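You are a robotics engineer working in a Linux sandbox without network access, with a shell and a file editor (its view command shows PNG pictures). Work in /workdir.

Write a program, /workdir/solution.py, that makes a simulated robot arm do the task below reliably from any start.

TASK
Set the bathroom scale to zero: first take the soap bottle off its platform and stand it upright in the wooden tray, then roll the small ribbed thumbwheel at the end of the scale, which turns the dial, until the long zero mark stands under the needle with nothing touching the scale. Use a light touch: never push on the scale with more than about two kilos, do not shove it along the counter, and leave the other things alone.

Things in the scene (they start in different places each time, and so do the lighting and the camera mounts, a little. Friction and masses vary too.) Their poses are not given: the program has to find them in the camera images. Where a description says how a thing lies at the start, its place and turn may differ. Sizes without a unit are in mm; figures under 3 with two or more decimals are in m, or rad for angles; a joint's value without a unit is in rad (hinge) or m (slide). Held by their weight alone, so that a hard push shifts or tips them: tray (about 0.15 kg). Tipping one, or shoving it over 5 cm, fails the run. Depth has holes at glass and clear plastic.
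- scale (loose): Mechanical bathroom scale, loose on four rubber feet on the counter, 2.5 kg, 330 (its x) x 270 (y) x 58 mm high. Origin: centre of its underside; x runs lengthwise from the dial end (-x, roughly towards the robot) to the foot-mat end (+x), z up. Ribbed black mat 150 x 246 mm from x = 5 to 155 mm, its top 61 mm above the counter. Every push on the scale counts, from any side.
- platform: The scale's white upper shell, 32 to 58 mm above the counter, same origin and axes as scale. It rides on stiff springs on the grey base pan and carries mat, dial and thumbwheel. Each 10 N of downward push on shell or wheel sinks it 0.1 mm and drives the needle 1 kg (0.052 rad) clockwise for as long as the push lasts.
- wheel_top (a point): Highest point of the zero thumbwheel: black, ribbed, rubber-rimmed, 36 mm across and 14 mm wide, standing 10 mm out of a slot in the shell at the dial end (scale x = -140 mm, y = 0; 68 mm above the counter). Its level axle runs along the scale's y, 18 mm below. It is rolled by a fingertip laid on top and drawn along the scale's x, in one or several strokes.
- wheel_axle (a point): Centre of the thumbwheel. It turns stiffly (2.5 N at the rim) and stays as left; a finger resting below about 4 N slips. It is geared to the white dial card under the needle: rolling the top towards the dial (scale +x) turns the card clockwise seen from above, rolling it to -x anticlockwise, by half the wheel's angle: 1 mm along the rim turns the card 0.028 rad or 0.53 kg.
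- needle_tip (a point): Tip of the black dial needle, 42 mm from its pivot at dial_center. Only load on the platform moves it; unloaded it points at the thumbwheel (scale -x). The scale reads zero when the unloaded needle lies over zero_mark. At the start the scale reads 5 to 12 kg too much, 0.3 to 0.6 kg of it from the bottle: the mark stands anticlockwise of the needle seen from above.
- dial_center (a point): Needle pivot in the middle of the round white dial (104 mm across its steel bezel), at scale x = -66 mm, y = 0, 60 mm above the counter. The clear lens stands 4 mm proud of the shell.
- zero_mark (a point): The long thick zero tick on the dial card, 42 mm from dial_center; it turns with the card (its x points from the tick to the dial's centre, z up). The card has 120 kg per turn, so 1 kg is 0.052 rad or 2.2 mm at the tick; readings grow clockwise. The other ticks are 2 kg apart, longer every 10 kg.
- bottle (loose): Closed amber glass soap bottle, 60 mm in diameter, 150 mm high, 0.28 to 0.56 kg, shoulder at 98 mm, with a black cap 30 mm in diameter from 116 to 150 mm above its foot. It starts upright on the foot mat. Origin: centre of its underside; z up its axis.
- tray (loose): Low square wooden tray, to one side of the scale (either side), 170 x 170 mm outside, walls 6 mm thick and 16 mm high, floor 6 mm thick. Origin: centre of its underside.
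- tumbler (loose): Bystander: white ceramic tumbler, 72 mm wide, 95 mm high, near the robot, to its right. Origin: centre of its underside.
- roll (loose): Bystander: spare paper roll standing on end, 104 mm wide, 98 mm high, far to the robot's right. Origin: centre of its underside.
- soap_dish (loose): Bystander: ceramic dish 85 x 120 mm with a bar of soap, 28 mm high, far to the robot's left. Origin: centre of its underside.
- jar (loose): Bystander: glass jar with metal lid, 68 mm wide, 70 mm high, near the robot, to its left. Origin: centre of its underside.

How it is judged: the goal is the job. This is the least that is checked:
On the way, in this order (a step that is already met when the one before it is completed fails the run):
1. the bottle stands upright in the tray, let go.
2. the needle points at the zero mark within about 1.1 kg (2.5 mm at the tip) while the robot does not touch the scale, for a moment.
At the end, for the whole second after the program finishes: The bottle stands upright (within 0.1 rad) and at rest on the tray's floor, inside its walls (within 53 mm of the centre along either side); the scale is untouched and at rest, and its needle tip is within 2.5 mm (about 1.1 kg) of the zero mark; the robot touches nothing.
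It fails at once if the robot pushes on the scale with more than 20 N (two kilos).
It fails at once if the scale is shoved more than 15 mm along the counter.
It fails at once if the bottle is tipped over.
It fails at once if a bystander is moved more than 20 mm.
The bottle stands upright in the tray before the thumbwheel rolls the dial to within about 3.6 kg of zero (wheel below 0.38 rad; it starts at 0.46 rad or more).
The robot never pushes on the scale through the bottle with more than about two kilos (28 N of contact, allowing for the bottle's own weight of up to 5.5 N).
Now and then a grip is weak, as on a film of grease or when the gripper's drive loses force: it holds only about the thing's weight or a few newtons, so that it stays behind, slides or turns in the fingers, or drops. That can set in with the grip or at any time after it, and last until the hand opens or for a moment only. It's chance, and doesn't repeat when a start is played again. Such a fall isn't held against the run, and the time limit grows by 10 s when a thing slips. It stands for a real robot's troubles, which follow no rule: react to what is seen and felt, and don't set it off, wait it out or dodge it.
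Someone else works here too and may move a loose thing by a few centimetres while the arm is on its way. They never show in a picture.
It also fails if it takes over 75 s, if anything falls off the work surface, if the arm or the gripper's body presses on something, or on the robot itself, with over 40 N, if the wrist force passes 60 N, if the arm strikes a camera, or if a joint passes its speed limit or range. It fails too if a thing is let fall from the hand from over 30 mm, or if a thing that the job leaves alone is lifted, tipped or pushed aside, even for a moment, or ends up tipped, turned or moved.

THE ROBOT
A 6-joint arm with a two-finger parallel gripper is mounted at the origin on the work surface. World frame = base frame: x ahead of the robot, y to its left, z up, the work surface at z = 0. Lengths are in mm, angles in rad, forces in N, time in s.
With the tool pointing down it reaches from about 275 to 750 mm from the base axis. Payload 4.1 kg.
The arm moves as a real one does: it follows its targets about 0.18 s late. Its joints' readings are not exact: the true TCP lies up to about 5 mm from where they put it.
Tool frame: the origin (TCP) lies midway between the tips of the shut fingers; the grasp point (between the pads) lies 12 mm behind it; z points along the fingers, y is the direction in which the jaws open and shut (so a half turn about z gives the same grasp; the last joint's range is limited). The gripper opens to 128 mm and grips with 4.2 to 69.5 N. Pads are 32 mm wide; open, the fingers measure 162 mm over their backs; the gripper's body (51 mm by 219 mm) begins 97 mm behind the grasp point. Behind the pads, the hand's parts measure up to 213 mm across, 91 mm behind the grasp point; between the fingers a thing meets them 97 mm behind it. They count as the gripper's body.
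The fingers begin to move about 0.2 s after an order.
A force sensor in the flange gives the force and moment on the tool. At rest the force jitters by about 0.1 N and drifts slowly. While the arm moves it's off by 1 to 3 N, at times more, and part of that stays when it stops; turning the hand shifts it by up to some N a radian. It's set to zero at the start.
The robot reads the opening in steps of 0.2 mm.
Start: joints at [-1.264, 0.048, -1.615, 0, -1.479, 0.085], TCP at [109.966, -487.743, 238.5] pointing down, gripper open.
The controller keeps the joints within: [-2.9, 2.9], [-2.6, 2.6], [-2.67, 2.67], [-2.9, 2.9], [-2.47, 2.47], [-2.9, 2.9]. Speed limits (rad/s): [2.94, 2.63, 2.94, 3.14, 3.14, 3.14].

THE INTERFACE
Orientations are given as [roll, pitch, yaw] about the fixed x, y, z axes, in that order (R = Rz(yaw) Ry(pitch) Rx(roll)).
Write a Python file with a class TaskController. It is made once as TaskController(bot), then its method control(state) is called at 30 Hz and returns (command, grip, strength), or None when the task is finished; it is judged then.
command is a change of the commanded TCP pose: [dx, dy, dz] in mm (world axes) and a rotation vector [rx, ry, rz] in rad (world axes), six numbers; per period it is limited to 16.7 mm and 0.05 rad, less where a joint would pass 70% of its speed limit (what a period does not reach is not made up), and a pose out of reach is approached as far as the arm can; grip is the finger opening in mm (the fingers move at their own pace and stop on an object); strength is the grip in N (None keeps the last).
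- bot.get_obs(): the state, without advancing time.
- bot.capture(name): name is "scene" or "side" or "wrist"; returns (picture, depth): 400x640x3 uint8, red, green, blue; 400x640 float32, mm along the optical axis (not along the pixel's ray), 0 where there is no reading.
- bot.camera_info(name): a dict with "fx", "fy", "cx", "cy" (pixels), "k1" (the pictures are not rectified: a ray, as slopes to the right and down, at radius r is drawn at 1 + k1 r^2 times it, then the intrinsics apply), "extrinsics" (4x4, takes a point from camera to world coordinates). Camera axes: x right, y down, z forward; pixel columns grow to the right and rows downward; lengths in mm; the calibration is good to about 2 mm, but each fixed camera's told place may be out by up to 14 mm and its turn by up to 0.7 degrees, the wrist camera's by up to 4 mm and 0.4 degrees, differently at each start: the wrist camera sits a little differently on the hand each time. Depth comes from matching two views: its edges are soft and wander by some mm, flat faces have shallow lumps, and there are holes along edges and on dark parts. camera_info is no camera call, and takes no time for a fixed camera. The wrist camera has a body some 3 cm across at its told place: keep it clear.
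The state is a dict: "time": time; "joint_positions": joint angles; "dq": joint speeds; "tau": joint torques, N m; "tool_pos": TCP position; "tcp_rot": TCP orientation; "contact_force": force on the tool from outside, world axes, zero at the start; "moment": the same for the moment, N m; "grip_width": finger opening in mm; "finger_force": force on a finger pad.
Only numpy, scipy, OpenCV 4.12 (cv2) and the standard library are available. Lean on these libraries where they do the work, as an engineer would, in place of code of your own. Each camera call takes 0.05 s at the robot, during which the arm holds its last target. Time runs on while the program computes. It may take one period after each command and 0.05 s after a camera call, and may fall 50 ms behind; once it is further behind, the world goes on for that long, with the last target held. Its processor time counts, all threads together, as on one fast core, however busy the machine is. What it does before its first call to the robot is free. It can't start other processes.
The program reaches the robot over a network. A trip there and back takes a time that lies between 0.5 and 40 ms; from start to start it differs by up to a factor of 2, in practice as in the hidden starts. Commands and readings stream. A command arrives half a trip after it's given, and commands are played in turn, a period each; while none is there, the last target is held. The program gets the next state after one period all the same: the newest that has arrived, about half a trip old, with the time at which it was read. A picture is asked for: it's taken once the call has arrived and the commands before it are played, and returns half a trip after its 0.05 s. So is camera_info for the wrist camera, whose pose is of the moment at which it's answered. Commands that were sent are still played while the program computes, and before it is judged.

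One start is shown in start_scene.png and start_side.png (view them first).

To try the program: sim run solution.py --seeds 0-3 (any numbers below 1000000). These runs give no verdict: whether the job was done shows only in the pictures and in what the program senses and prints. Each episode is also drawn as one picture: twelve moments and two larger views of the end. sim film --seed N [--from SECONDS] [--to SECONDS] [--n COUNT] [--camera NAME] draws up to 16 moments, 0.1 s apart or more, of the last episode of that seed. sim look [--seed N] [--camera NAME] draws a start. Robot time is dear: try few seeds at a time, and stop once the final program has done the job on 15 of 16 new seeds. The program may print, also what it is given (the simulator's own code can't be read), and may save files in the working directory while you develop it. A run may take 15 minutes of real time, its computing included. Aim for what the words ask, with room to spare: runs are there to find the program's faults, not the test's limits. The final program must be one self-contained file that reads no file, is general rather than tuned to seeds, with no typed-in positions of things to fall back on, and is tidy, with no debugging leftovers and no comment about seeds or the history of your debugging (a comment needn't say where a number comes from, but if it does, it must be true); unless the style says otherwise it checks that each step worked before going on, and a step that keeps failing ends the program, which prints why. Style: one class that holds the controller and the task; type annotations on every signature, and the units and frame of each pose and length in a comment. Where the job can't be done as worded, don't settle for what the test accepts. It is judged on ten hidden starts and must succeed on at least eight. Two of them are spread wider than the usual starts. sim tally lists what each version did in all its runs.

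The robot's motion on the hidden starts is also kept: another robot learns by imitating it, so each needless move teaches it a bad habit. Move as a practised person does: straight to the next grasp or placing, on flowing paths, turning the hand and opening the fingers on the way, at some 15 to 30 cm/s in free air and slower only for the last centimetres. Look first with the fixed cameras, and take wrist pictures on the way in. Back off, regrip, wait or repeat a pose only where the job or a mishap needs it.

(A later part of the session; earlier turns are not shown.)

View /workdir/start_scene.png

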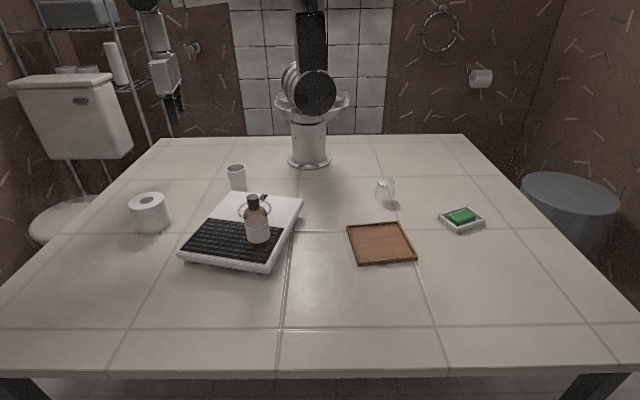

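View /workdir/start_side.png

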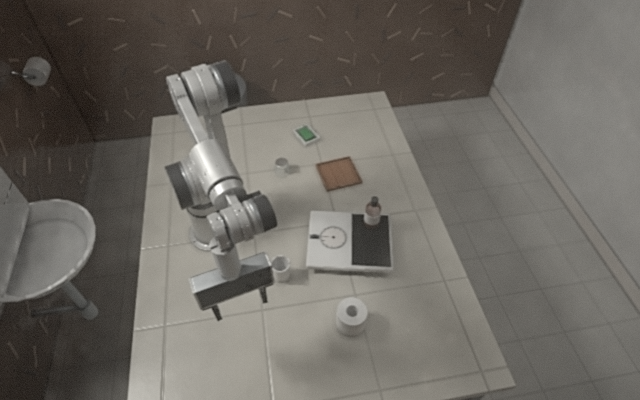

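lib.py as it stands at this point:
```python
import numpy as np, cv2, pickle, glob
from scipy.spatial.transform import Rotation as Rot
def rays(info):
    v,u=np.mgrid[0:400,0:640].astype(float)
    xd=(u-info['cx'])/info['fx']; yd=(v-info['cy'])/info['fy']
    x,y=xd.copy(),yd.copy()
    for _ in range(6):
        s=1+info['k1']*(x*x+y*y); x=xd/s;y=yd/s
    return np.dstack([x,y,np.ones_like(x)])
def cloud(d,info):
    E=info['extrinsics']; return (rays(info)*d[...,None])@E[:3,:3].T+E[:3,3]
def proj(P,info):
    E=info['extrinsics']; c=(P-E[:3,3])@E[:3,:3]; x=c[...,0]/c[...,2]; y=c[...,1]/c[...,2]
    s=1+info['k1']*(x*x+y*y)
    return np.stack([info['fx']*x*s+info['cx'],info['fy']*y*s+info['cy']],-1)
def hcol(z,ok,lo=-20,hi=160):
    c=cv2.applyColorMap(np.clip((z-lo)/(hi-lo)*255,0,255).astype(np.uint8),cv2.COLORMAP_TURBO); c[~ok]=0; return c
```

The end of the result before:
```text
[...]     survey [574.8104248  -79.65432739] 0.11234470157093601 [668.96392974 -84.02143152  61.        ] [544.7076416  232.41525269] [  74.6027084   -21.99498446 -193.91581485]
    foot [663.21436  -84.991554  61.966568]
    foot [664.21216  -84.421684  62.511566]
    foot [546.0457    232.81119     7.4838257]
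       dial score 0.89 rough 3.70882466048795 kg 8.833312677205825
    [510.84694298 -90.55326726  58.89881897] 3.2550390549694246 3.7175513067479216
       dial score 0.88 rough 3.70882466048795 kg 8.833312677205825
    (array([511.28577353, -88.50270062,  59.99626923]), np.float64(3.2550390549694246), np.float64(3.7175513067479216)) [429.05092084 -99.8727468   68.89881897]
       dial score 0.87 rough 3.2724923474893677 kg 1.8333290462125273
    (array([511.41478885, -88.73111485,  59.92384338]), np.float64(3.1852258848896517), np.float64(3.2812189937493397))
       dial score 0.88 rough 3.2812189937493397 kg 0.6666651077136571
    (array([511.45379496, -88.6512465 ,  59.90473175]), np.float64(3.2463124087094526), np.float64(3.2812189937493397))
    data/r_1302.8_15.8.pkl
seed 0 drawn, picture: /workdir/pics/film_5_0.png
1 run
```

```bash
cd /workdir; cat > show.py <<'E'
import sys
from lib import *
np.set_printoptions(precision=2,suppress=True,linewidth=200)
d=pickle.load(open(sys.argv[1],'rb')); a,b,s=float(sys.argv[2]),float(sys.argv[3]),int(sys.argv[4])
for st,p,y,g in d['log'][::s]:
    if a<=st['time']<=b: print(f"{st['time']:.2f}",p,st['tool_pos'],st['contact_force'],f"{g:.0f} {st['grip_width']:.1f} {st['finger_force']:.1f}")
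ims=[cv2.putText(v['picture'][...,::-1].copy(),f"{v['time']:.2f}",(5,25),0,.8,(0,255,255),2) for v in d['views']]
while len(ims)%4: ims.append(ims[0]*0)
m=np.vstack([np.hstack(ims[i:i+4]) for i in range(0,len(ims),4)]); cv2.imwrite('m.png',cv2.resize(m,None,fx=.75,fy=.75,interpolation=cv2.INTER_AREA))
E
python3 show.py data/r_1302.8_15.8.pkl 3 21 2
```

View /workdir/m.png

```text
3.10 [664.68 -83.9  192.91] [660.49 -87.15 233.9 ] [-9.82 -5.1   0.18] 128 127.9 0.0
3.17 [664.38 -84.24 174.27] [660.01 -85.51 221.02] [-13.03  -6.82  -1.1 ] 128 127.9 0.0
3.23 [664.23 -84.4  157.54] [661.44 -84.77 208.5 ] [-11.35  -7.75  -0.01] 128 127.9 0.0
3.30 [664.21 -84.42 143.92] [663.01 -84.43 194.21] [-11.47  -7.53   0.14] 128 127.9 0.0
3.37 [664.21 -84.42 133.41] [663.   -84.33 177.84] [-11.99  -8.66   0.08] 128 127.9 0.0
3.43 [664.21 -84.42 126.01] [661.79 -84.25 161.31] [-12.3   -6.9    0.55] 128 127.9 0.0
3.50 [664.21 -84.42 121.75] [660.49 -84.17 146.61] [-11.35  -6.26  -1.79] 128 127.9 0.0
3.57 [664.21 -84.42 120.51] [659.79 -84.13 135.04] [-12.25  -8.4   -1.12] 128 127.9 0.0
3.63 [664.21 -84.42 120.51] [660.1  -84.13 127.27] [-12.92  -7.55  -2.71] 0 127.9 0.0
3.70 [664.21 -84.42 120.51] [661.3  -84.23 123.17] [-12.27  -7.1   -0.79] 0 127.9 0.0
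3.77 [664.21 -84.42 120.51] [662.78 -84.32 121.82] [-11.98  -7.13  -0.46] 0 127.9 0.0
3.83 [664.21 -84.42 120.51] [663.86 -84.34 121.71] [-12.01  -7.48   0.  ] 0 126.5 0.0
3.90 [664.21 -84.42 120.51] [664.5  -84.4  121.91] [-12.03  -7.62  -0.51] 0 116.4 0.0
3.97 [664.21 -84.42 120.51] [664.69 -84.44 121.89] [-12.39  -7.11  -0.38] 0 103.4 0.0
4.03 [664.21 -84.42 120.51] [664.82 -84.49 121.93] [-12.69  -6.8    0.12] 0 89.5 0.0
4.10 [664.21 -84.42 120.51] [664.82 -84.43 121.84] [-12.44  -7.19  -0.03] 0 75.4 0.0
4.17 [664.21 -84.42 120.51] [664.8  -84.43 121.61] [-12.61  -7.12  -0.04] 0 61.3 0.0
4.23 [664.21 -84.42 120.51] [664.81 -84.38 121.51] [-12.56  -4.8    6.42] 0 59.5 35.0
4.30 [664.21 -84.42 120.51] [664.8  -84.38 121.52] [-12.65  -4.66   6.9 ] 0 59.5 35.0
4.37 [664.21 -84.42 120.51] [664.82 -84.35 121.49] [-12.56  -4.58   6.64] 0 59.5 35.0
4.49 [664.21 -84.42 122.11] [664.79 -84.38 121.48] [-12.85  -4.58   6.34] 0 59.5 35.0
4.56 [664.21 -84.42 126.74] [664.82 -84.38 121.52] [-12.35  -4.48   6.66] 0 59.5 35.0
4.62 [663.74 -83.17 134.33] [664.77 -84.41 121.55] [-11.54  -5.49   2.21] 0 59.5 35.0
4.69 [661.3  -76.71 141.98] [663.81 -84.33 122.18] [-12.19  -7.41  -5.53] 0 59.5 35.0
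4.76 [656.91 -65.06 146.64] [662.11 -84.01 124.93] [-12.35  -8.32  -6.49] 0 59.5 35.0
4.83 [651.14 -49.76 148.43] [661.54 -81.84 130.74] [-11.68  -8.74  -6.55] 0 59.5 35.0
4.95 [644.68 -32.63 149.38] [659.42 -66.77 144.19] [-10.36  -7.17  -4.12] 0 59.5 35.0
5.02 [638.09 -15.16 149.68] [655.39 -55.92 148.82] [-11.04  -7.98  -4.08] 0 59.5 35.0
5.08 [631.5    2.3  149.66] [650.3  -44.97 150.94] [-11.93  -8.56  -5.2 ] 0 59.5 35.0
5.15 [624.91  19.77 149.57] [644.81 -31.53 150.99] [-14.    -9.14  -6.01] 0 59.5 35.0
5.22 [618.33  37.23 149.49] [638.2  -15.66 150.28] [-10.17  -9.21  -4.47] 0 59.5 35.0
5.28 [611.74  54.7  149.4 ] [631.16   1.46 149.8 ] [-10.94  -8.31  -5.74] 0 59.5 35.0
5.35 [605.15  72.16 149.31] [624.29  18.97 149.86] [-11.6   -7.13  -3.37] 0 59.5 35.0
5.42 [598.56  89.63 149.22] [617.67  36.44 150.12] [-12.68  -6.45  -6.46] 0 59.5 35.0
5.48 [591.98 107.1  149.14] [611.18  53.92 150.38] [-12.37  -8.4   -4.67] 0 59.5 35.0
5.55 [585.39 124.56 149.05] [604.65  71.36 150.45] [-11.91  -6.49  -2.67] 0 59.5 35.0
5.62 [578.8  142.03 148.96] [598.07  88.78 150.37] [-12.73  -6.55  -4.25] 0 59.5 35.0
5.75 [572.21 159.49 148.88] [584.87 123.1  150.05] [-12.17  -6.17  -4.27] 0 59.5 35.0
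5.82 [565.63 176.96 148.79] [579.72 135.94 150.07] [-12.2   -7.    -4.32] 0 59.5 35.0
5.88 [559.18 194.04 148.7 ] [575.69 146.98 150.1 ] [-11.31  -9.75  -3.31] 0 59.5 35.0
5.95 [553.76 208.41 146.96] [570.92 160.24 149.87] [-9.65 -8.41 -3.84] 0 59.5 35.0
6.02 [549.7  219.19 139.99] [565.02 175.77 149.58] [-12.07  -6.92  -4.04] 0 59.5 35.0
6.08 [546.78 226.91 127.33] [559.09 191.85 149.04] [-12.37  -5.41  -4.85] 0 59.5 35.0
6.15 [545.23 231.04 110.93] [554.48 206.58 147.02] [-12.81  -5.81  -2.72] 0 59.5 35.0
6.22 [544.75 232.29  96.69] [551.49 218.72 141.61] [-12.79  -7.94  -1.63] 0 59.5 35.0
6.28 [544.71 232.42  85.48] [549.27 227.12 130.93] [-13.68  -5.68  -2.67] 0 59.5 35.0
6.35 [544.71 232.42  77.39] [546.61 231.34 116.32] [-12.58  -6.25  -3.12] 0 59.5 35.0
6.42 [544.71 232.42  72.41] [543.9  232.48 101.01] [-14.08  -6.02  -6.44] 0 59.5 35.0
6.48 [544.71 232.42  70.64] [541.95 232.24  87.91] [-13.55  -7.41  -6.06] 0 59.5 35.0
6.55 [544.71 232.42  70.51] [541.27 231.94  78.55] [-13.63  -8.01  -6.54] 0 59.5 35.0
6.62 [544.71 232.42  70.51] [541.77 232.09  73.31] [-12.49  -6.52  -5.88] 0 59.5 35.0
6.68 [544.71 232.42  70.51] [543.01 232.42  71.5 ] [-11.09  -6.82  -5.  ] 0 59.5 35.0
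6.75 [544.71 232.42  70.51] [544.19 232.72  71.51] [-11.66  -6.53  -4.2 ] 0 59.5 35.0
6.82 [544.71 232.42  70.51] [544.88 232.81  71.78] [-12.12  -6.78  -4.99] 0 59.5 35.0
6.88 [544.71 232.42  70.51] [545.2  232.83  71.89] [-12.47  -6.63  -4.88] 0 59.5 35.0
6.95 [544.71 232.42  70.24] [545.34 232.83  71.9 ] [-12.59  -6.55  -4.57] 0 59.5 35.0
7.02 [544.71 232.42  69.71] [545.39 232.8   71.87] [-12.6   -6.65  -4.96] 0 59.5 35.0
7.08 [544.71 232.42  69.18] [545.51 232.83  71.84] [-12.13  -6.75  -5.01] 0 59.5 35.0
7.15 [544.71 232.42  68.64] [545.6  232.92  71.62] [-12.53  -6.54  -4.56] 0 59.5 35.0
7.22 [544.71 232.42  68.11] [545.48 232.84  70.95] [-12.45  -6.35  -4.8 ] 0 59.5 35.0
7.28 [544.71 232.42  67.58] [545.21 232.7   70.03] [-11.65  -6.6   -4.81] 0 59.5 35.0
7.35 [544.71 232.42  67.04] [544.89 232.52  69.03] [-11.55  -6.76  -4.4 ] 0 59.5 35.0
7.42 [544.71 232.42  66.51] [544.69 232.45  68.17] [-12.45  -7.01  -4.99] 0 59.5 35.0
7.48 [544.71 232.42  65.98] [544.61 232.39  67.49] [-11.52  -6.94  -5.  ] 0 59.5 35.0
7.55 [544.71 232.42  65.44] [544.66 232.4   67.01] [-11.55  -6.84  -4.5 ] 0 59.5 35.0
7.62 [544.71 232.42  65.18] [544.72 232.47  66.63] [-12.64  -6.61   2.04] 0 59.5 35.0
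7.68 [544.71 232.42  65.18] [544.8  232.47  66.54] [-13.91  -6.9    7.34] 0 59.5 35.0
7.75 [544.71 232.42  65.18] [545.18 232.52  66.57] [-13.54  -7.04   6.15] 0 59.5 35.0
7.82 [544.71 232.42  65.18] [545.32 232.57  66.59] [-13.48  -6.75   8.07] 0 59.5 35.0
7.88 [544.71 232.42  65.18] [545.33 232.56  66.54] [-13.89  -7.68   9.13] 0 59.5 35.0
7.95 [544.71 232.42  65.18] [545.32 232.56  66.53] [-13.72  -7.09   9.1 ] 0 59.5 35.0
8.02 [544.71 232.42  65.18] [545.35 232.58  66.56] [-13.9   -7.47   9.48] 0 59.5 35.0
8.08 [544.71 232.42  65.18] [545.35 232.57  66.54] [-13.68  -7.32   9.1 ] 0 59.5 35.0
8.15 [544.71 232.42  65.18] [545.3  232.56  66.5 ] [-13.91  -6.96   9.38] 95 59.5 35.0
8.22 [544.71 232.42  65.18] [545.34 232.57  66.55] [-14.07  -7.43   9.42] 95 59.5 35.0
8.28 [544.71 232.42  65.18] [545.33 232.57  66.54] [-14.1   -7.33   9.08] 95 59.5 35.0
8.35 [544.71 232.42  65.18] [545.39 232.59  66.48] [-11.66  -7.04   0.39] 95 60.9 0.0
8.42 [544.71 232.42  65.18] [545.56 232.71  66.14] [-11.71  -6.74  -0.34] 95 71.0 0.0
8.48 [544.71 232.42  65.18] [545.28 232.56  65.7 ] [-11.61  -6.91   0.05] 95 84.0 0.0
8.55 [544.71 232.42  66.77] [545.01 232.41  65.32] [-11.82  -6.75  -0.35] 95 92.2 0.0
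8.62 [544.71 232.42  71.41] [544.88 232.32  65.12] [-11.97  -7.28  -0.18] 95 94.2 0.0
8.68 [544.71 232.42  79.18] [544.74 232.3   65.15] [-11.49  -6.81  -0.8 ] 95 94.8 0.0
8.75 [544.71 232.42  90.07] [543.66 231.72  66.18] [-11.2   -6.62  -1.16] 95 95.0 0.0
8.82 [544.71 232.42 104.07] [542.75 231.25  69.91] [-12.41  -6.47  -2.55] 95 95.0 0.0
8.88 [544.71 232.42 121.18] [542.62 231.19  77.4 ] [-12.42  -6.97  -2.38] 95 95.0 0.0
8.95 [544.71 232.42 139.84] [543.12 231.45  88.8 ] [-14.34  -8.28  -1.89] 95 95.0 0.0
9.02 [544.17 230.79 158.4 ] [543.77 231.8  103.4 ] [-12.42  -7.24  -0.6 ] 95 95.0 0.0
9.08 [542.23 224.96 174.92] [544.3  232.02 120.37] [-13.7   -7.95   0.18] 95 95.0 0.0
9.15 [538.96 215.14 186.35] [544.82 231.91 138.72] [-11.01  -6.42   0.22] 95 95.0 0.0
9.22 [534.26 201.01 193.19] [545.16 230.22 156.97] [-12.59  -7.57  -0.92] 95 95.0 0.0
9.34 [528.72 184.35 197.53] [542.97 218.12 184.04] [-10.57  -6.3    0.7 ] 0 95.0 0.0
9.41 [522.84 166.66 197.91] [539.97 209.02 192.27] [-12.52  -6.72   2.61] 0 95.0 0.0
9.47 [516.97 149.01 196.39] [535.76 198.54 196.17] [-11.22  -6.55   1.22] 0 95.0 0.0
9.54 [511.11 131.39 194.49] [530.65 184.86 197.41] [-10.87  -5.83  -1.4 ] 0 93.5 0.0
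9.61 [505.25 113.77 192.59] [524.39 168.4  197.26] [-9.68 -7.34  2.22] 0 83.4 0.0
9.68 [499.38  96.15 190.68] [518.09 150.84 196.35] [-10.81  -8.     1.43] 0 70.3 0.0
9.74 [493.52  78.53 188.78] [511.79 133.02 195.09] [-12.18  -6.84  -0.07] 0 56.4 0.0
9.81 [487.66  60.91 186.88] [505.65 115.3  193.57] [-12.14  -7.28  -0.04] 0 42.5 0.0
9.88 [481.8   43.29 184.97] [499.81  97.68 191.94] [-12.65  -6.49   0.2 ] 0 28.2 0.0
9.94 [475.94  25.67 183.07] [494.02  80.06 190.14] [-12.34  -5.57  -1.33] 0 14.1 0.0
10.01 [470.08   8.05 181.17] [488.19  62.5  188.2 ] [-13.1   -5.29  -1.94] 0 3.7 0.0
10.07 [464.22  -9.57 179.27] [482.27  44.92 186.19] [-12.01  -5.23  -0.54] 0 0.9 0.0
10.14 [458.37 -27.18 177.2 ] [476.39  27.34 184.25] [-11.55  -5.6   -1.68] 0 0.5 0.0
10.21 [452.6  -44.5  173.39] [470.53   9.71 182.35] [-13.38  -5.83  -0.58] 0 0.5 0.0
10.28 [447.11 -61.03 166.76] [464.76  -7.84 180.4 ] [-13.31  -7.9    0.03] 0 0.5 0.0
10.34 [442.22 -75.72 156.43] [459.28 -25.32 178.04] [-12.39  -7.6   -0.74] 0 0.5 0.0
10.41 [438.45 -87.02 143.85] [454.24 -42.46 174.32] [-13.49  -6.25   1.24] 0 0.5 0.0
10.54 [435.59 -93.78 129.86] [444.33 -71.76 159.97] [-10.78  -9.13   0.35] 0 0.5 0.0
10.61 [433.26 -97.22 113.43] [440.3  -80.2  152.44] [-12.43  -8.47   0.1 ] 0 0.5 0.0
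10.68 [431.68 -98.47  99.58] [439.62 -86.89 144.1 ] [-11.53  -7.72   2.62] 0 0.5 0.0
10.74 [430.53 -99.08  88.78] [438.78 -92.43 132.52] [-10.81  -8.59   1.47] 0 0.5 0.0
10.81 [429.71 -99.52  81.07] [436.06 -96.08 118.18] [-12.59  -9.11   0.41] 0 0.5 0.0
10.88 [429.22 -99.78  76.48] [432.42 -97.88 103.71] [-12.63  -8.11  -0.9 ] 0 0.5 0.0
10.94 [429.05 -99.87  74.9 ] [429.38 -98.71  91.56] [-11.64  -7.94  -1.64] 0 0.5 0.0
11.01 [429.05 -99.87  74.9 ] [427.61 -99.09  82.86] [-12.18  -7.36  -1.29] 0 0.5 0.0
11.07 [429.05 -99.87  74.9 ] [427.34 -99.33  77.95] [-12.69  -6.93  -1.72] 0 0.5 0.0
11.14 [429.05 -99.87  74.9 ] [428.21 -99.56  76.22] [-13.27  -7.4   -0.27] 0 0.5 0.0
11.21 [429.05 -99.87  74.9 ] [429.38 -99.73  76.17] [-12.38  -6.67  -0.77] 0 0.5 0.0
11.28 [429.05 -99.87  74.9 ] [429.99 -99.83  76.28] [-13.08  -7.13  -0.37] 0 0.5 0.0
11.34 [429.05 -99.87  74.9 ] [430.3  -99.91  76.34] [-12.61  -6.85  -0.65] 0 0.5 0.0
11.41 [429.05 -99.87  74.9 ] [430.38 -99.92  76.32] [-12.37  -7.48  -0.48] 0 0.5 0.0
11.47 [429.05 -99.87  74.8 ] [430.21 -99.94  76.15] [-12.42  -7.11  -1.09] 0 0.5 0.0
11.60 [429.05 -99.87  74.6 ] [429.65 -99.94  75.71] [-12.63  -6.94  -0.35] 0 0.5 0.0
11.67 [429.05 -99.87  74.4 ] [429.53 -99.93  75.54] [-12.58  -7.32  -0.02] 0 0.5 0.0
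11.73 [429.05 -99.87  74.2 ] [429.43 -99.93  75.31] [-11.73  -7.06  -0.21] 0 0.5 0.0
11.80 [429.05 -99.87  74.  ] [429.38 -99.94  75.03] [-11.77  -6.84   0.07] 0 0.5 0.0
11.87 [429.05 -99.87  73.8 ] [429.21 -99.9   74.62] [-12.5   -7.3   -0.09] 0 0.5 0.0
11.93 [429.05 -99.87  73.6 ] [429.15 -99.91  74.32] [-11.36  -7.13  -0.18] 0 0.5 0.0
12.00 [429.05 -99.87  73.4 ] [429.05 -99.88  74.02] [-11.68  -7.06  -0.26] 0 0.5 0.0
12.07 [429.05 -99.87  73.2 ] [429.02 -99.88  73.79] [-11.34  -7.46  -0.34] 0 0.5 0.0
12.13 [429.05 -99.87  73.  ] [429.02 -99.87  73.59] [-11.89  -7.09  -0.53] 0 0.5 0.0
12.20 [429.05 -99.87  72.8 ] [429.03 -99.88  73.4 ] [-11.54  -7.04  -0.04] 0 0.5 0.0
12.27 [429.05 -99.87  72.6 ] [429.04 -99.9   73.23] [-12.1   -7.4   -0.27] 0 0.5 0.0
12.33 [429.05 -99.87  72.4 ] [429.06 -99.89  73.03] [-11.63  -6.55   0.22] 0 0.5 0.0
12.40 [429.05 -99.87  72.2 ] [429.05 -99.87  72.82] [-12.28  -6.7    0.02] 0 0.5 0.0
12.47 [429.05 -99.87  72.  ] [429.06 -99.9   72.62] [-12.04  -6.43   0.03] 0 0.5 0.0
12.53 [429.05 -99.87  71.8 ] [429.02 -99.88  72.38] [-11.77  -6.38   0.1 ] 0 0.5 0.0
12.60 [429.05 -99.87  71.6 ] [429.01 -99.87  72.19] [-11.27  -6.76   0.13] 0 0.5 0.0
12.67 [429.05 -99.87  71.4 ] [429.06 -99.88  72.03] [-12.22  -7.06  -0.08] 0 0.5 0.0
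12.73 [429.05 -99.87  71.2 ] [429.04 -99.89  71.81] [-12.15  -6.75  -0.1 ] 0 0.5 0.0
12.80 [429.05 -99.87  71.  ] [429.04 -99.88  71.6 ] [-11.73  -6.4    0.15] 0 0.5 0.0
12.87 [429.05 -99.87  70.8 ] [429.03 -99.89  71.38] [-11.81  -6.9    0.09] 0 0.5 0.0
12.93 [429.05 -99.87  70.6 ] [429.03 -99.89  71.21] [-11.93  -6.69  -0.04] 0 0.5 0.0
13.00 [429.05 -99.87  70.4 ] [429.02 -99.86  71.  ] [-11.49  -7.08  -0.05] 0 0.5 0.0
13.07 [429.05 -99.87  70.2 ] [429.03 -99.89  70.79] [-11.18  -6.75   0.17] 0 0.5 0.0
13.13 [429.05 -99.87  70.  ] [429.03 -99.88  70.6 ] [-11.8   -6.8    0.56] 0 0.5 0.0
13.20 [429.05 -99.87  69.8 ] [429.03 -99.89  70.39] [-11.55  -6.8    0.44] 0 0.5 0.0
13.27 [429.05 -99.87  69.6 ] [428.99 -99.89  70.18] [-11.86  -6.89  -0.03] 0 0.5 0.0
13.33 [429.05 -99.87  69.4 ] [429.04 -99.88  69.99] [-12.05  -7.04  -0.07] 0 0.5 0.0
13.40 [429.05 -99.87  69.2 ] [429.03 -99.89  69.79] [-12.12  -7.07   0.17] 0 0.5 0.0
13.47 [429.05 -99.87  69.  ] [429.04 -99.87  69.59] [-12.21  -6.67  -0.01] 0 0.5 0.0
13.53 [429.05 -99.87  68.8 ] [429.04 -99.9   69.4 ] [-12.05  -6.62  -0.04] 0 0.5 0.0
13.60 [429.05 -99.87  68.6 ] [429.04 -99.89  69.21] [-12.34  -7.09   0.15] 0 0.5 0.0
13.67 [429.05 -99.87  68.4 ] [429.04 -99.87  69.  ] [-11.84  -6.98   0.03] 0 0.5 0.0
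13.73 [429.05 -99.87  68.2 ] [429.02 -99.88  68.79] [-11.78  -6.93   0.38] 0 0.5 0.0
13.80 [429.05 -99.87  68.  ] [429.03 -99.89  68.58] [-12.25  -7.32   0.23] 0 0.5 0.0
13.87 [429.05 -99.87  67.8 ] [429.05 -99.89  68.42] [-12.2   -7.06   0.4 ] 0 0.5 0.0
13.93 [429.05 -99.87  67.6 ] [429.04 -99.88  68.19] [-12.1   -6.68   0.52] 0 0.5 0.0
14.00 [429.05 -99.87  67.4 ] [429.03 -99.89  68.  ] [-12.01  -6.66   0.39] 0 0.5 0.0
14.07 [429.05 -99.87  67.2 ] [429.02 -99.9   67.81] [-12.22  -6.64   0.27] 0 0.5 0.0
14.13 [429.05 -99.87  67.  ] [429.01 -99.88  67.59] [-12.03  -6.74   0.08] 0 0.5 0.0
14.20 [429.05 -99.87  66.8 ] [429.04 -99.89  67.4 ] [-12.01  -6.68   0.56] 0 0.5 0.2
14.27 [429.05 -99.87  66.8 ] [429.07 -99.9   67.26] [-12.97  -7.2    2.03] 0 0.5 0.8
14.33 [429.05 -99.87  66.8 ] [429.08 -99.9   67.13] [-12.77  -6.76   3.21] 0 0.5 1.5
14.40 [429.05 -99.87  66.8 ] [429.06 -99.9   67.03] [-12.85  -6.92   3.9 ] 0 0.5 2.0
14.47 [429.05 -99.87  66.8 ] [429.11 -99.88  67.02] [-13.27  -6.95   4.7 ] 0 0.5 2.2
14.53 [429.05 -99.87  66.8 ] [429.11 -99.9   67.  ] [-12.99  -6.78   5.25] 0 0.5 2.3
14.60 [429.05 -99.87  66.8 ] [429.1  -99.91  66.96] [-13.36  -6.39   5.53] 0 0.5 2.5
14.67 [429.05 -99.87  66.8 ] [429.1  -99.89  66.95] [-13.48  -7.04   5.74] 0 0.5 2.6
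14.73 [429.05 -99.87  66.79] [429.1  -99.89  66.94] [-13.26  -6.77   5.6 ] 0 0.5 2.7
14.80 [429.05 -99.87  66.77] [429.09 -99.91  66.97] [-13.63  -7.     5.33] 0 0.5 2.7
14.87 [429.05 -99.87  66.76] [429.1  -99.9   66.93] [-13.67  -6.48   5.38] 0 0.5 2.7
14.93 [429.05 -99.87  66.74] [429.11 -99.91  66.96] [-13.46  -6.82   5.41] 0 0.5 2.7
15.00 [429.05 -99.87  66.72] [429.08 -99.92  66.94] [-13.59  -6.86   5.39] 0 0.5 2.7
15.07 [429.05 -99.87  66.7 ] [429.09 -99.9   66.94] [-13.59  -6.63   5.3 ] 0 0.5 2.7
15.13 [429.05 -99.87  66.69] [429.09 -99.87  66.93] [-13.57  -6.64   5.77] 0 0.5 2.7
15.20 [429.05 -99.87  66.67] [429.12 -99.91  66.94] [-14.01  -7.06   5.88] 0 0.5 2.8
15.27 [429.05 -99.87  66.66] [429.12 -99.9   66.91] [-13.61  -6.9    6.35] 0 0.5 3.0
15.33 [429.05 -99.87  66.65] [429.09 -99.9   66.88] [-13.63  -6.65   6.56] 0 0.5 3.2
15.40 [429.05 -99.87  66.64] [429.12 -99.9   66.88] [-13.87  -6.74   6.66] 0 0.5 3.3
15.47 [429.05 -99.87  66.63] [429.13 -99.91  66.89] [-13.72  -6.93   6.68] 0 0.5 3.3
15.53 [429.05 -99.87  66.62] [429.1  -99.9   66.86] [-13.92  -6.8    6.74] 0 0.5 3.3
15.60 [429.05 -99.87  66.62] [429.13 -99.91  66.88] [-14.05  -7.34   7.12] 0 0.5 3.3
15.67 [429.05 -99.87  66.61] [429.1  -99.88  66.85] [-14.04  -6.83   6.76] 0 0.5 3.4
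15.73 [429.05 -99.87  66.6 ] [429.12 -99.91  66.87] [-14.02  -6.67   7.02] 0 0.5 3.4
15.80 [429.05 -99.87  66.6 ] [429.09 -99.9   66.85] [-14.1   -6.75   6.91] 0 0.5 3.4
15.87 [429.05 -99.87  66.59] [429.12 -99.9   66.87] [-14.09  -6.55   7.15] 0 0.5 3.4
15.93 [429.05 -99.87  66.58] [429.1  -99.9   66.85] [-13.65  -6.6    7.45] 0 0.5 3.5
16.00 [429.05 -99.87  66.58] [429.11 -99.88  66.84] [-13.75  -6.76   7.22] 0 0.5 3.5
16.07 [429.05 -99.87  66.57] [429.12 -99.89  66.83] [-13.87  -7.02   6.89] 0 0.5 3.5
16.13 [429.05 -99.87  66.57] [429.13 -99.91  66.85] [-14.23  -6.83   7.39] 0 0.5 3.5
16.20 [429.05 -99.87  66.56] [429.12 -99.91  66.83] [-14.03  -6.83   7.17] 0 0.5 3.6
16.27 [429.79 -99.79  66.56] [429.09 -99.91  66.83] [-14.1   -7.15   7.54] 0 0.5 3.6
16.33 [430.52 -99.71  66.56] [429.12 -99.91  66.83] [-14.23  -6.8    7.88] 0 0.5 3.7
16.40 [431.26 -99.62  66.57] [429.12 -99.89  66.73] [-14.72  -6.82  10.38] 0 0.5 5.1
16.47 [431.99 -99.54  66.59] [429.33 -99.92  66.62] [-15.96  -5.52  12.26] 0 0.5 6.1
16.53 [432.73 -99.45  66.62] [429.93 -99.91  66.62] [-15.95  -4.2   12.47] 0 0.5 6.2
16.60 [433.46 -99.37  66.65] [430.72 -99.88  66.65] [-15.63  -3.75  12.29] 0 0.5 6.2
16.67 [434.2  -99.29  66.68] [431.49 -99.79  66.62] [-15.59  -3.14  11.89] 0 0.5 6.1
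16.73 [434.93 -99.2   66.7 ] [432.23 -99.69  66.6 ] [-15.38  -2.97  11.45] 0 0.5 5.9
16.80 [435.67 -99.12  66.72] [433.   -99.63  66.59] [-14.85  -3.66  10.48] 0 0.5 5.6
16.87 [436.4  -99.04  66.73] [433.69 -99.53  66.55] [-14.72  -3.88   9.61] 0 0.5 5.2
16.93 [437.14 -98.95  66.74] [434.41 -99.47  66.54] [-14.44  -4.85   9.58] 0 0.5 5.2
17.00 [437.87 -98.87  66.75] [435.14 -99.42  66.53] [-15.02  -5.29   9.31] 0 0.5 5.0
17.07 [438.61 -98.78  66.75] [435.87 -99.36  66.5 ] [-15.08  -6.14   9.12] 0 0.5 4.9
17.13 [439.34 -98.7   66.77] [436.53 -99.31  66.5 ] [-15.68  -6.96  11.12] 0 0.5 5.6
17.20 [440.08 -98.62  66.79] [437.26 -99.3   66.55] [-15.47  -7.62  10.14] 0 0.5 5.4
17.27 [440.82 -98.53  66.8 ] [438.05 -99.25  66.6 ] [-15.58  -7.48   9.74] 0 0.5 5.1
17.33 [441.55 -98.45  66.81] [438.77 -99.18  66.61] [-15.55  -8.03   9.61] 0 0.5 5.1
17.40 [442.29 -98.36  66.82] [439.53 -99.15  66.64] [-15.98  -8.83  10.01] 0 0.4 5.0
17.47 [443.02 -98.28  66.83] [440.29 -99.07  66.64] [-15.44  -9.81   9.82] 0 0.4 5.0
17.53 [443.76 -98.2   66.84] [440.98 -98.94  66.67] [-15.74  -7.01   8.92] 0 0.5 5.1
17.60 [444.49 -98.11  66.85] [441.66 -98.82  66.67] [-16.11  -7.39   9.3 ] 0 0.5 5.3
17.67 [445.23 -98.03  66.86] [442.39 -98.73  66.67] [-16.48  -7.16  10.21] 0 0.5 5.4
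17.73 [445.59 -97.99  66.87] [443.15 -98.65  66.7 ] [-16.22  -5.96   9.89] 0 0.5 5.4
17.80 [445.59 -97.99  66.87] [443.88 -98.52  66.72] [-15.98  -5.62  10.66] 0 0.5 5.5
17.87 [445.59 -97.99  66.87] [444.59 -98.44  66.75] [-15.79  -5.77  10.8 ] 0 0.5 5.6
17.93 [445.59 -97.99  66.87] [444.97 -98.4   66.71] [-15.58  -5.34  11.54] 0 0.5 5.9
18.00 [445.59 -97.99  66.87] [445.16 -98.37  66.72] [-15.44  -5.33  11.59] 0 0.5 5.9
18.07 [445.59 -97.99  66.87] [445.26 -98.38  66.73] [-13.67  -5.37  10.76] 0 0.5 5.4
18.13 [445.59 -97.99  66.87] [445.28 -98.38  66.75] [-13.89  -5.68  10.53] 0 0.5 5.2
18.20 [445.59 -97.99  66.87] [445.28 -98.39  66.77] [-13.79  -5.6   10.07] 0 0.5 5.2
18.32 [445.59 -97.99  68.45] [445.26 -98.37  66.75] [-13.75  -5.89  10.21] 0 0.5 5.2
18.39 [445.59 -97.99  73.09] [445.3  -98.35  66.77] [-13.92  -6.04  10.14] 0 0.5 5.2
18.46 [445.59 -97.99  78.83] [445.27 -98.33  66.93] [-11.83  -6.23   5.53] 0 0.5 3.0
18.52 [445.59 -97.99  81.41] [444.47 -98.28  68.03] [-12.02  -7.22  -0.39] 0 0.5 0.0
18.59 [445.59 -97.99  81.87] [443.43 -98.12  71.13] [-13.08  -6.51  -0.18] 0 0.5 0.0
18.66 [445.59 -97.99  81.87] [444.36 -98.09  75.81] [-11.9   -6.75  -1.24] 0 0.5 0.0
18.73 [445.59 -97.99  81.87] [446.23 -98.18  80.15] [-12.28  -6.76   0.08] 0 0.5 0.0
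18.79 [445.59 -97.99  81.87] [447.26 -98.16  82.55] [-11.46  -6.9    0.41] 0 0.5 0.0
18.86 [445.59 -97.99  81.87] [447.   -98.04  82.94] [-11.91  -6.4   -0.37] 0 0.5 0.0
```

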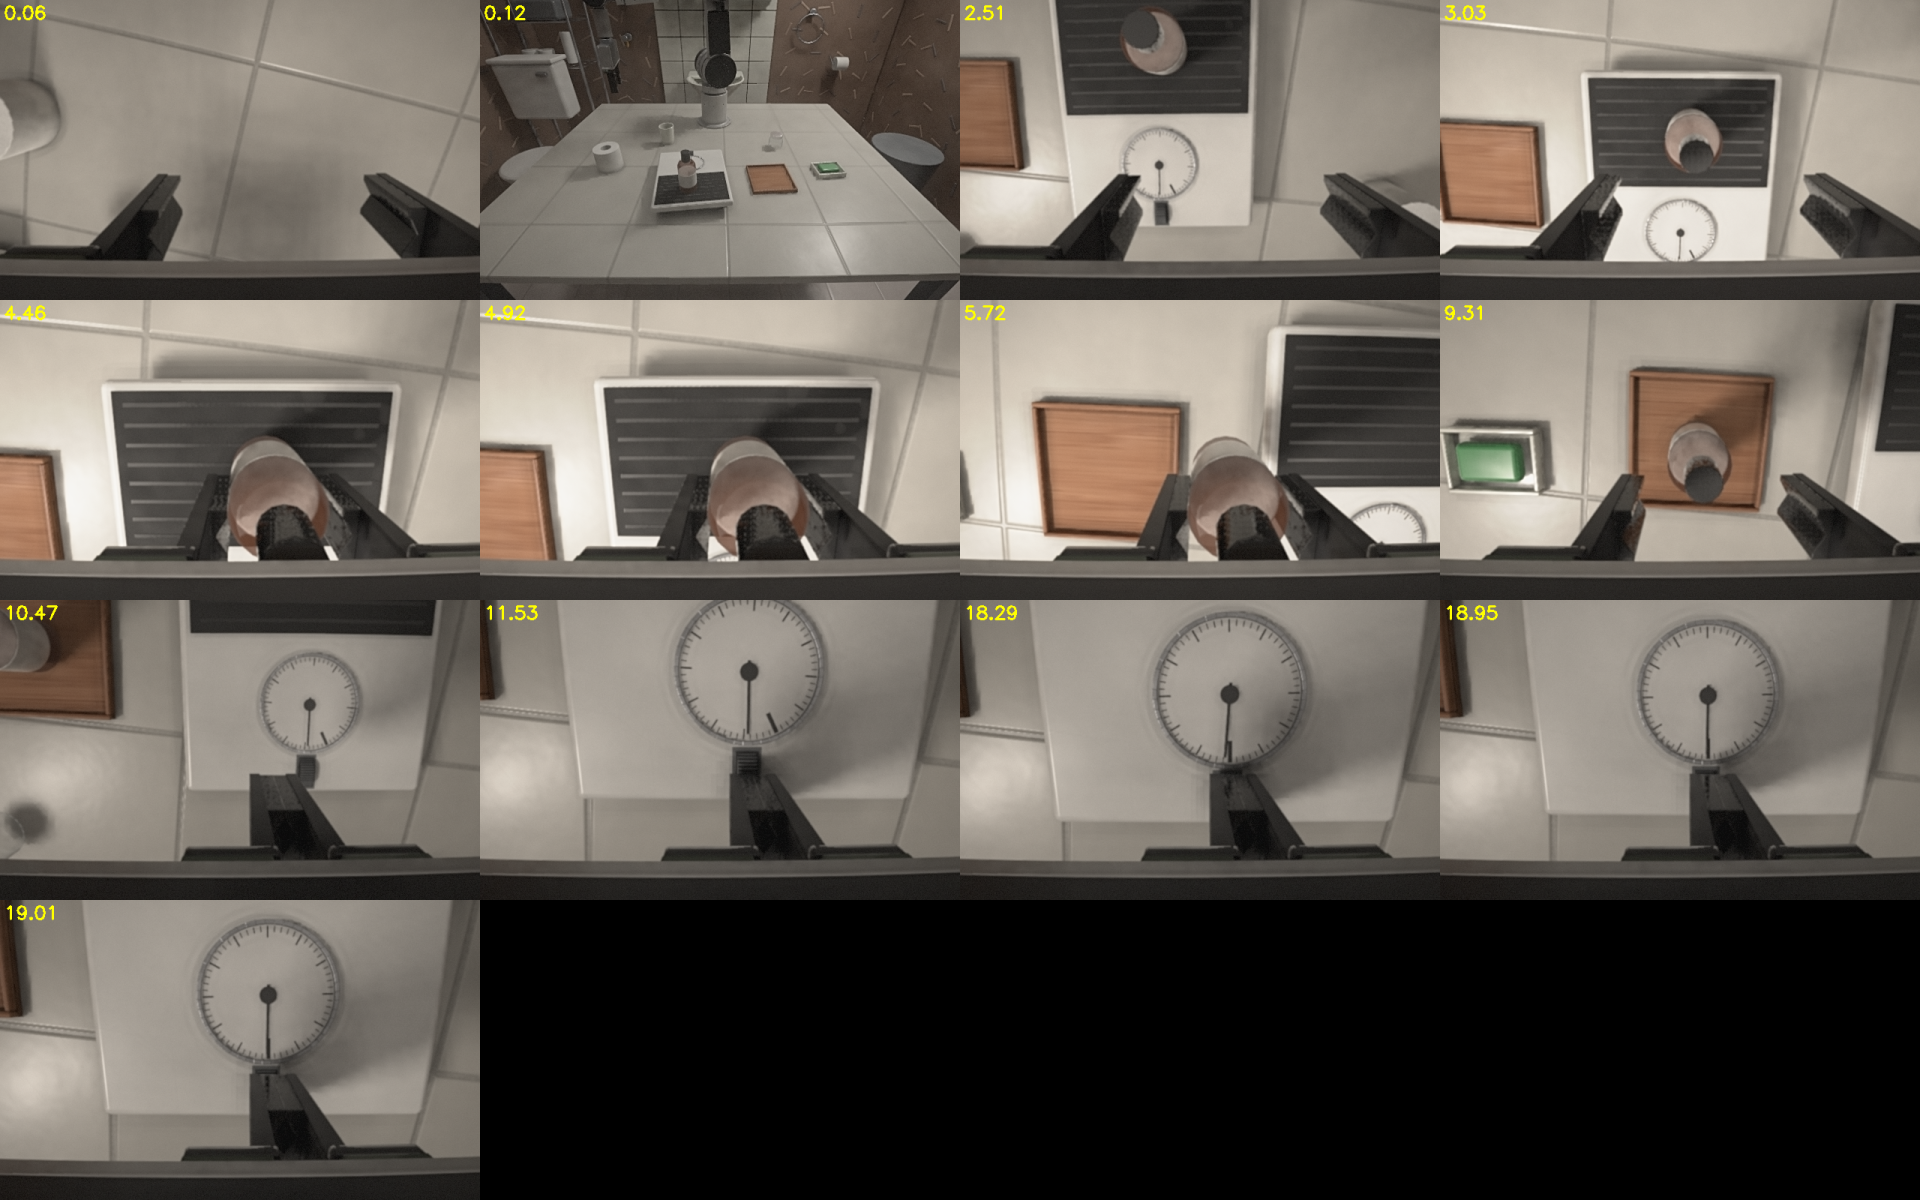

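```bash
cd /workdir; cat > an2.py <<'E'
from lib import *
from scipy.optimize import least_squares
np.set_printoptions(precision=2,suppress=True,linewidth=200)
d=pickle.load(open('data/r_1302.8_15.8.pkl','rb')); out=[]
for i in (0,4,5,6,9):
    v=d['views'][i]; info=dict(d['cameras']['wrist'],extrinsics=d['mount']); P=cloud(v['depth'],info); ok=v['depth']>0
    out.append(cv2.resize(hcol(P[...,2],ok,-110,60)[150:400,200:520],None,fx=2,fy=2,interpolation=0))
    r=np.hypot(P[...,0],P[...,1])
    if i in(4,5,6):
      for nm,m,R in (('cap',ok&(r<19)&(P[...,2]>-100)&(P[...,2]<0),15),('label',ok&(abs(r-30)<4)&(P[...,0]>18)&(P[...,2]>-60)&(P[...,2]<50),30)):
        Q=P[m]; s=least_squares(lambda c:np.linalg.norm(Q[:,:2]-c,axis=1)-R,[0,0],loss='soft_l1',f_scale=.5)
        print(i,nm,len(Q),s.x,np.percentile(Q[:,2],[1,5,25,50,75,95,99]))
    w=[128.4,59.5,59.5,59.5,0.5][(0,4,5,6,9).index(i)]/2
    for sd in(-1,1):
        m=ok&(abs(P[...,0]-6)<4)&(abs(sd*P[...,1]-w-5.5)<2)&(P[...,2]>-75)&(P[...,2]<-40); print('  padback',m.sum(),np.percentile(P[m][:,2],[10,50,90]) if m.sum() else '')
out.append(out[0]*0)
cv2.imwrite('m.png',np.vstack([np.hstack(out[:3]),np.hstack(out[3:])]))
for f in glob.glob('data/p1*'):
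  for p in pickle.load(open(f,'rb'))['pics']:
    P=cloud(p['dp'],p['info']); im=p['im'].astype(float); c=(im[...,0]-im[...,2])/(im[...,0]+im[...,2]+10); m=(p['dp']>0)&(abs(P[...,2])<30)&(P[...,0]>200)&(abs(P[...,1])<600)
    if m.sum(): print(p['n'],p['tag'],np.percentile(c[m],[5,50,80]),np.percentile(c[m&(c>.18)],[5,50,95]) if (m&(c>.18)).sum()>50 else '')
    if p['tag']=='start' and p['n']=='wrist':
      o=p['o2'];P=(P-o['tool_pos'])@Rot.from_euler('xyz',o['tcp_rot']).as_matrix()
      for sd in(-1,1):
        m=(p['dp']>0)&(abs(P[...,0]-4)<5)&(abs(sd*P[...,1]-70)<4)&(P[...,2]>-75)&(P[...,2]<-40); print('  padback',m.sum(),np.percentile(P[m][:,2],[10,50,90]) if m.sum() else '')
E
python3 an2.py
```

View /workdir/m.png

```text
  padback 204 [-61.33 -60.47 -59.6 ]
  padback 193 [-59.92 -59.37 -58.15]
4 cap 5099 [-0.59  0.11] [-96.38 -91.79 -90.62 -84.67 -73.09 -61.78 -59.55]
4 label 1643 [-0.72  0.05] [-15.71 -14.82  -8.46   3.4   17.19  28.54  30.79]
  padback 194 [-60.79 -60.15 -59.37]
  padback 164 [-60.43 -59.59 -58.82]
5 cap 5345 [-0.63  0.1 ] [-95.61 -91.78 -90.62 -84.49 -72.63 -61.46 -59.42]
5 label 1645 [-0.75 -0.2 ] [-15.74 -14.7   -8.33   3.36  17.19  29.08  31.61]
  padback 198 [-60.81 -60.12 -59.44]
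  padback 187 [-60.56 -59.78 -58.97]
6 cap 5135 [-0.56  0.04] [-96.42 -91.79 -90.55 -83.8  -72.27 -61.58 -59.36]
6 label 1612 [-0.73 -0.44] [-15.77 -14.75  -7.99   3.61  16.63  28.14  30.29]
  padback 168 [-60.82 -60.13 -59.47]
  padback 183 [-60.47 -59.7  -58.88]
  padback 141 [-67.39 -60.68 -59.64]
  padback 178 [-60.47 -59.88 -59.05]
scene start [0.04 0.05 0.05] [0.2  0.24 0.28]
side start [0.03 0.04 0.04] [0.2  0.23 0.25]
wrist start [0.06 0.06 0.07] 
  padback 538 [-72.13 -61.59 -60.05]
  padback 644 [-60.06 -57.83 -43.97]
wrist bottle_mov [0.06 0.06 0.07] [0.23 0.28 0.33]
wrist bottle_mov [0.06 0.06 0.07] [0.23 0.27 0.32]
wrist bottle [0.05 0.06 0.07] [0.23 0.27 0.35]
scene bottle [0.04 0.05 0.05] [0.2  0.24 0.27]
wrist tray_mov [0.05 0.06 0.07] [0.24 0.27 0.33]
wrist tray [0.06 0.06 0.07] [0.23 0.28 0.32]
wrist wheelhi_mov [0.06 0.06 0.27] [0.25 0.28 0.33]
wrist wheelhi [0.05 0.06 0.07] [0.25 0.28 0.32]
wrist wheel_mov [0.05 0.06 0.07] [0.25 0.28 0.32]
wrist wheel [0.05 0.06 0.07] [0.23 0.28 0.34]
scene wheel [0.04 0.05 0.05] [0.2  0.24 0.27]
scene start [0.04 0.04 0.05] [0.22 0.28 0.34]
side start [0.04 0.04 0.05] [0.2  0.24 0.25]
wrist start [0.06 0.06 0.06] 
  padback 453 [-60.64 -59.66 -50.14]
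  padback 909 [-73.44 -63.01 -58.86]
wrist bottle_mov [0.06 0.06 0.06] [0.2  0.25 0.27]
wrist bottle_mov [0.05 0.06 0.07] [0.2  0.25 0.28]
wrist bottle [0.06 0.06 0.06] [0.19 0.23 0.27]
scene bottle [0.04 0.05 0.05] [0.22 0.28 0.34]
wrist tray_mov [0.06 0.06 0.07] [0.21 0.26 0.28]
wrist tray [0.06 0.06 0.07] [0.2  0.24 0.26]
wrist wheelhi_mov [0.06 0.06 0.07] [0.21 0.26 0.29]
wrist wheelhi [0.05 0.06 0.06] 
wrist wheel_mov [0.05 0.06 0.06] 
wrist wheel [0.01 0.06 0.06] 
scene wheel [0.04 0.05 0.05] [0.22 0.28 0.33]
```

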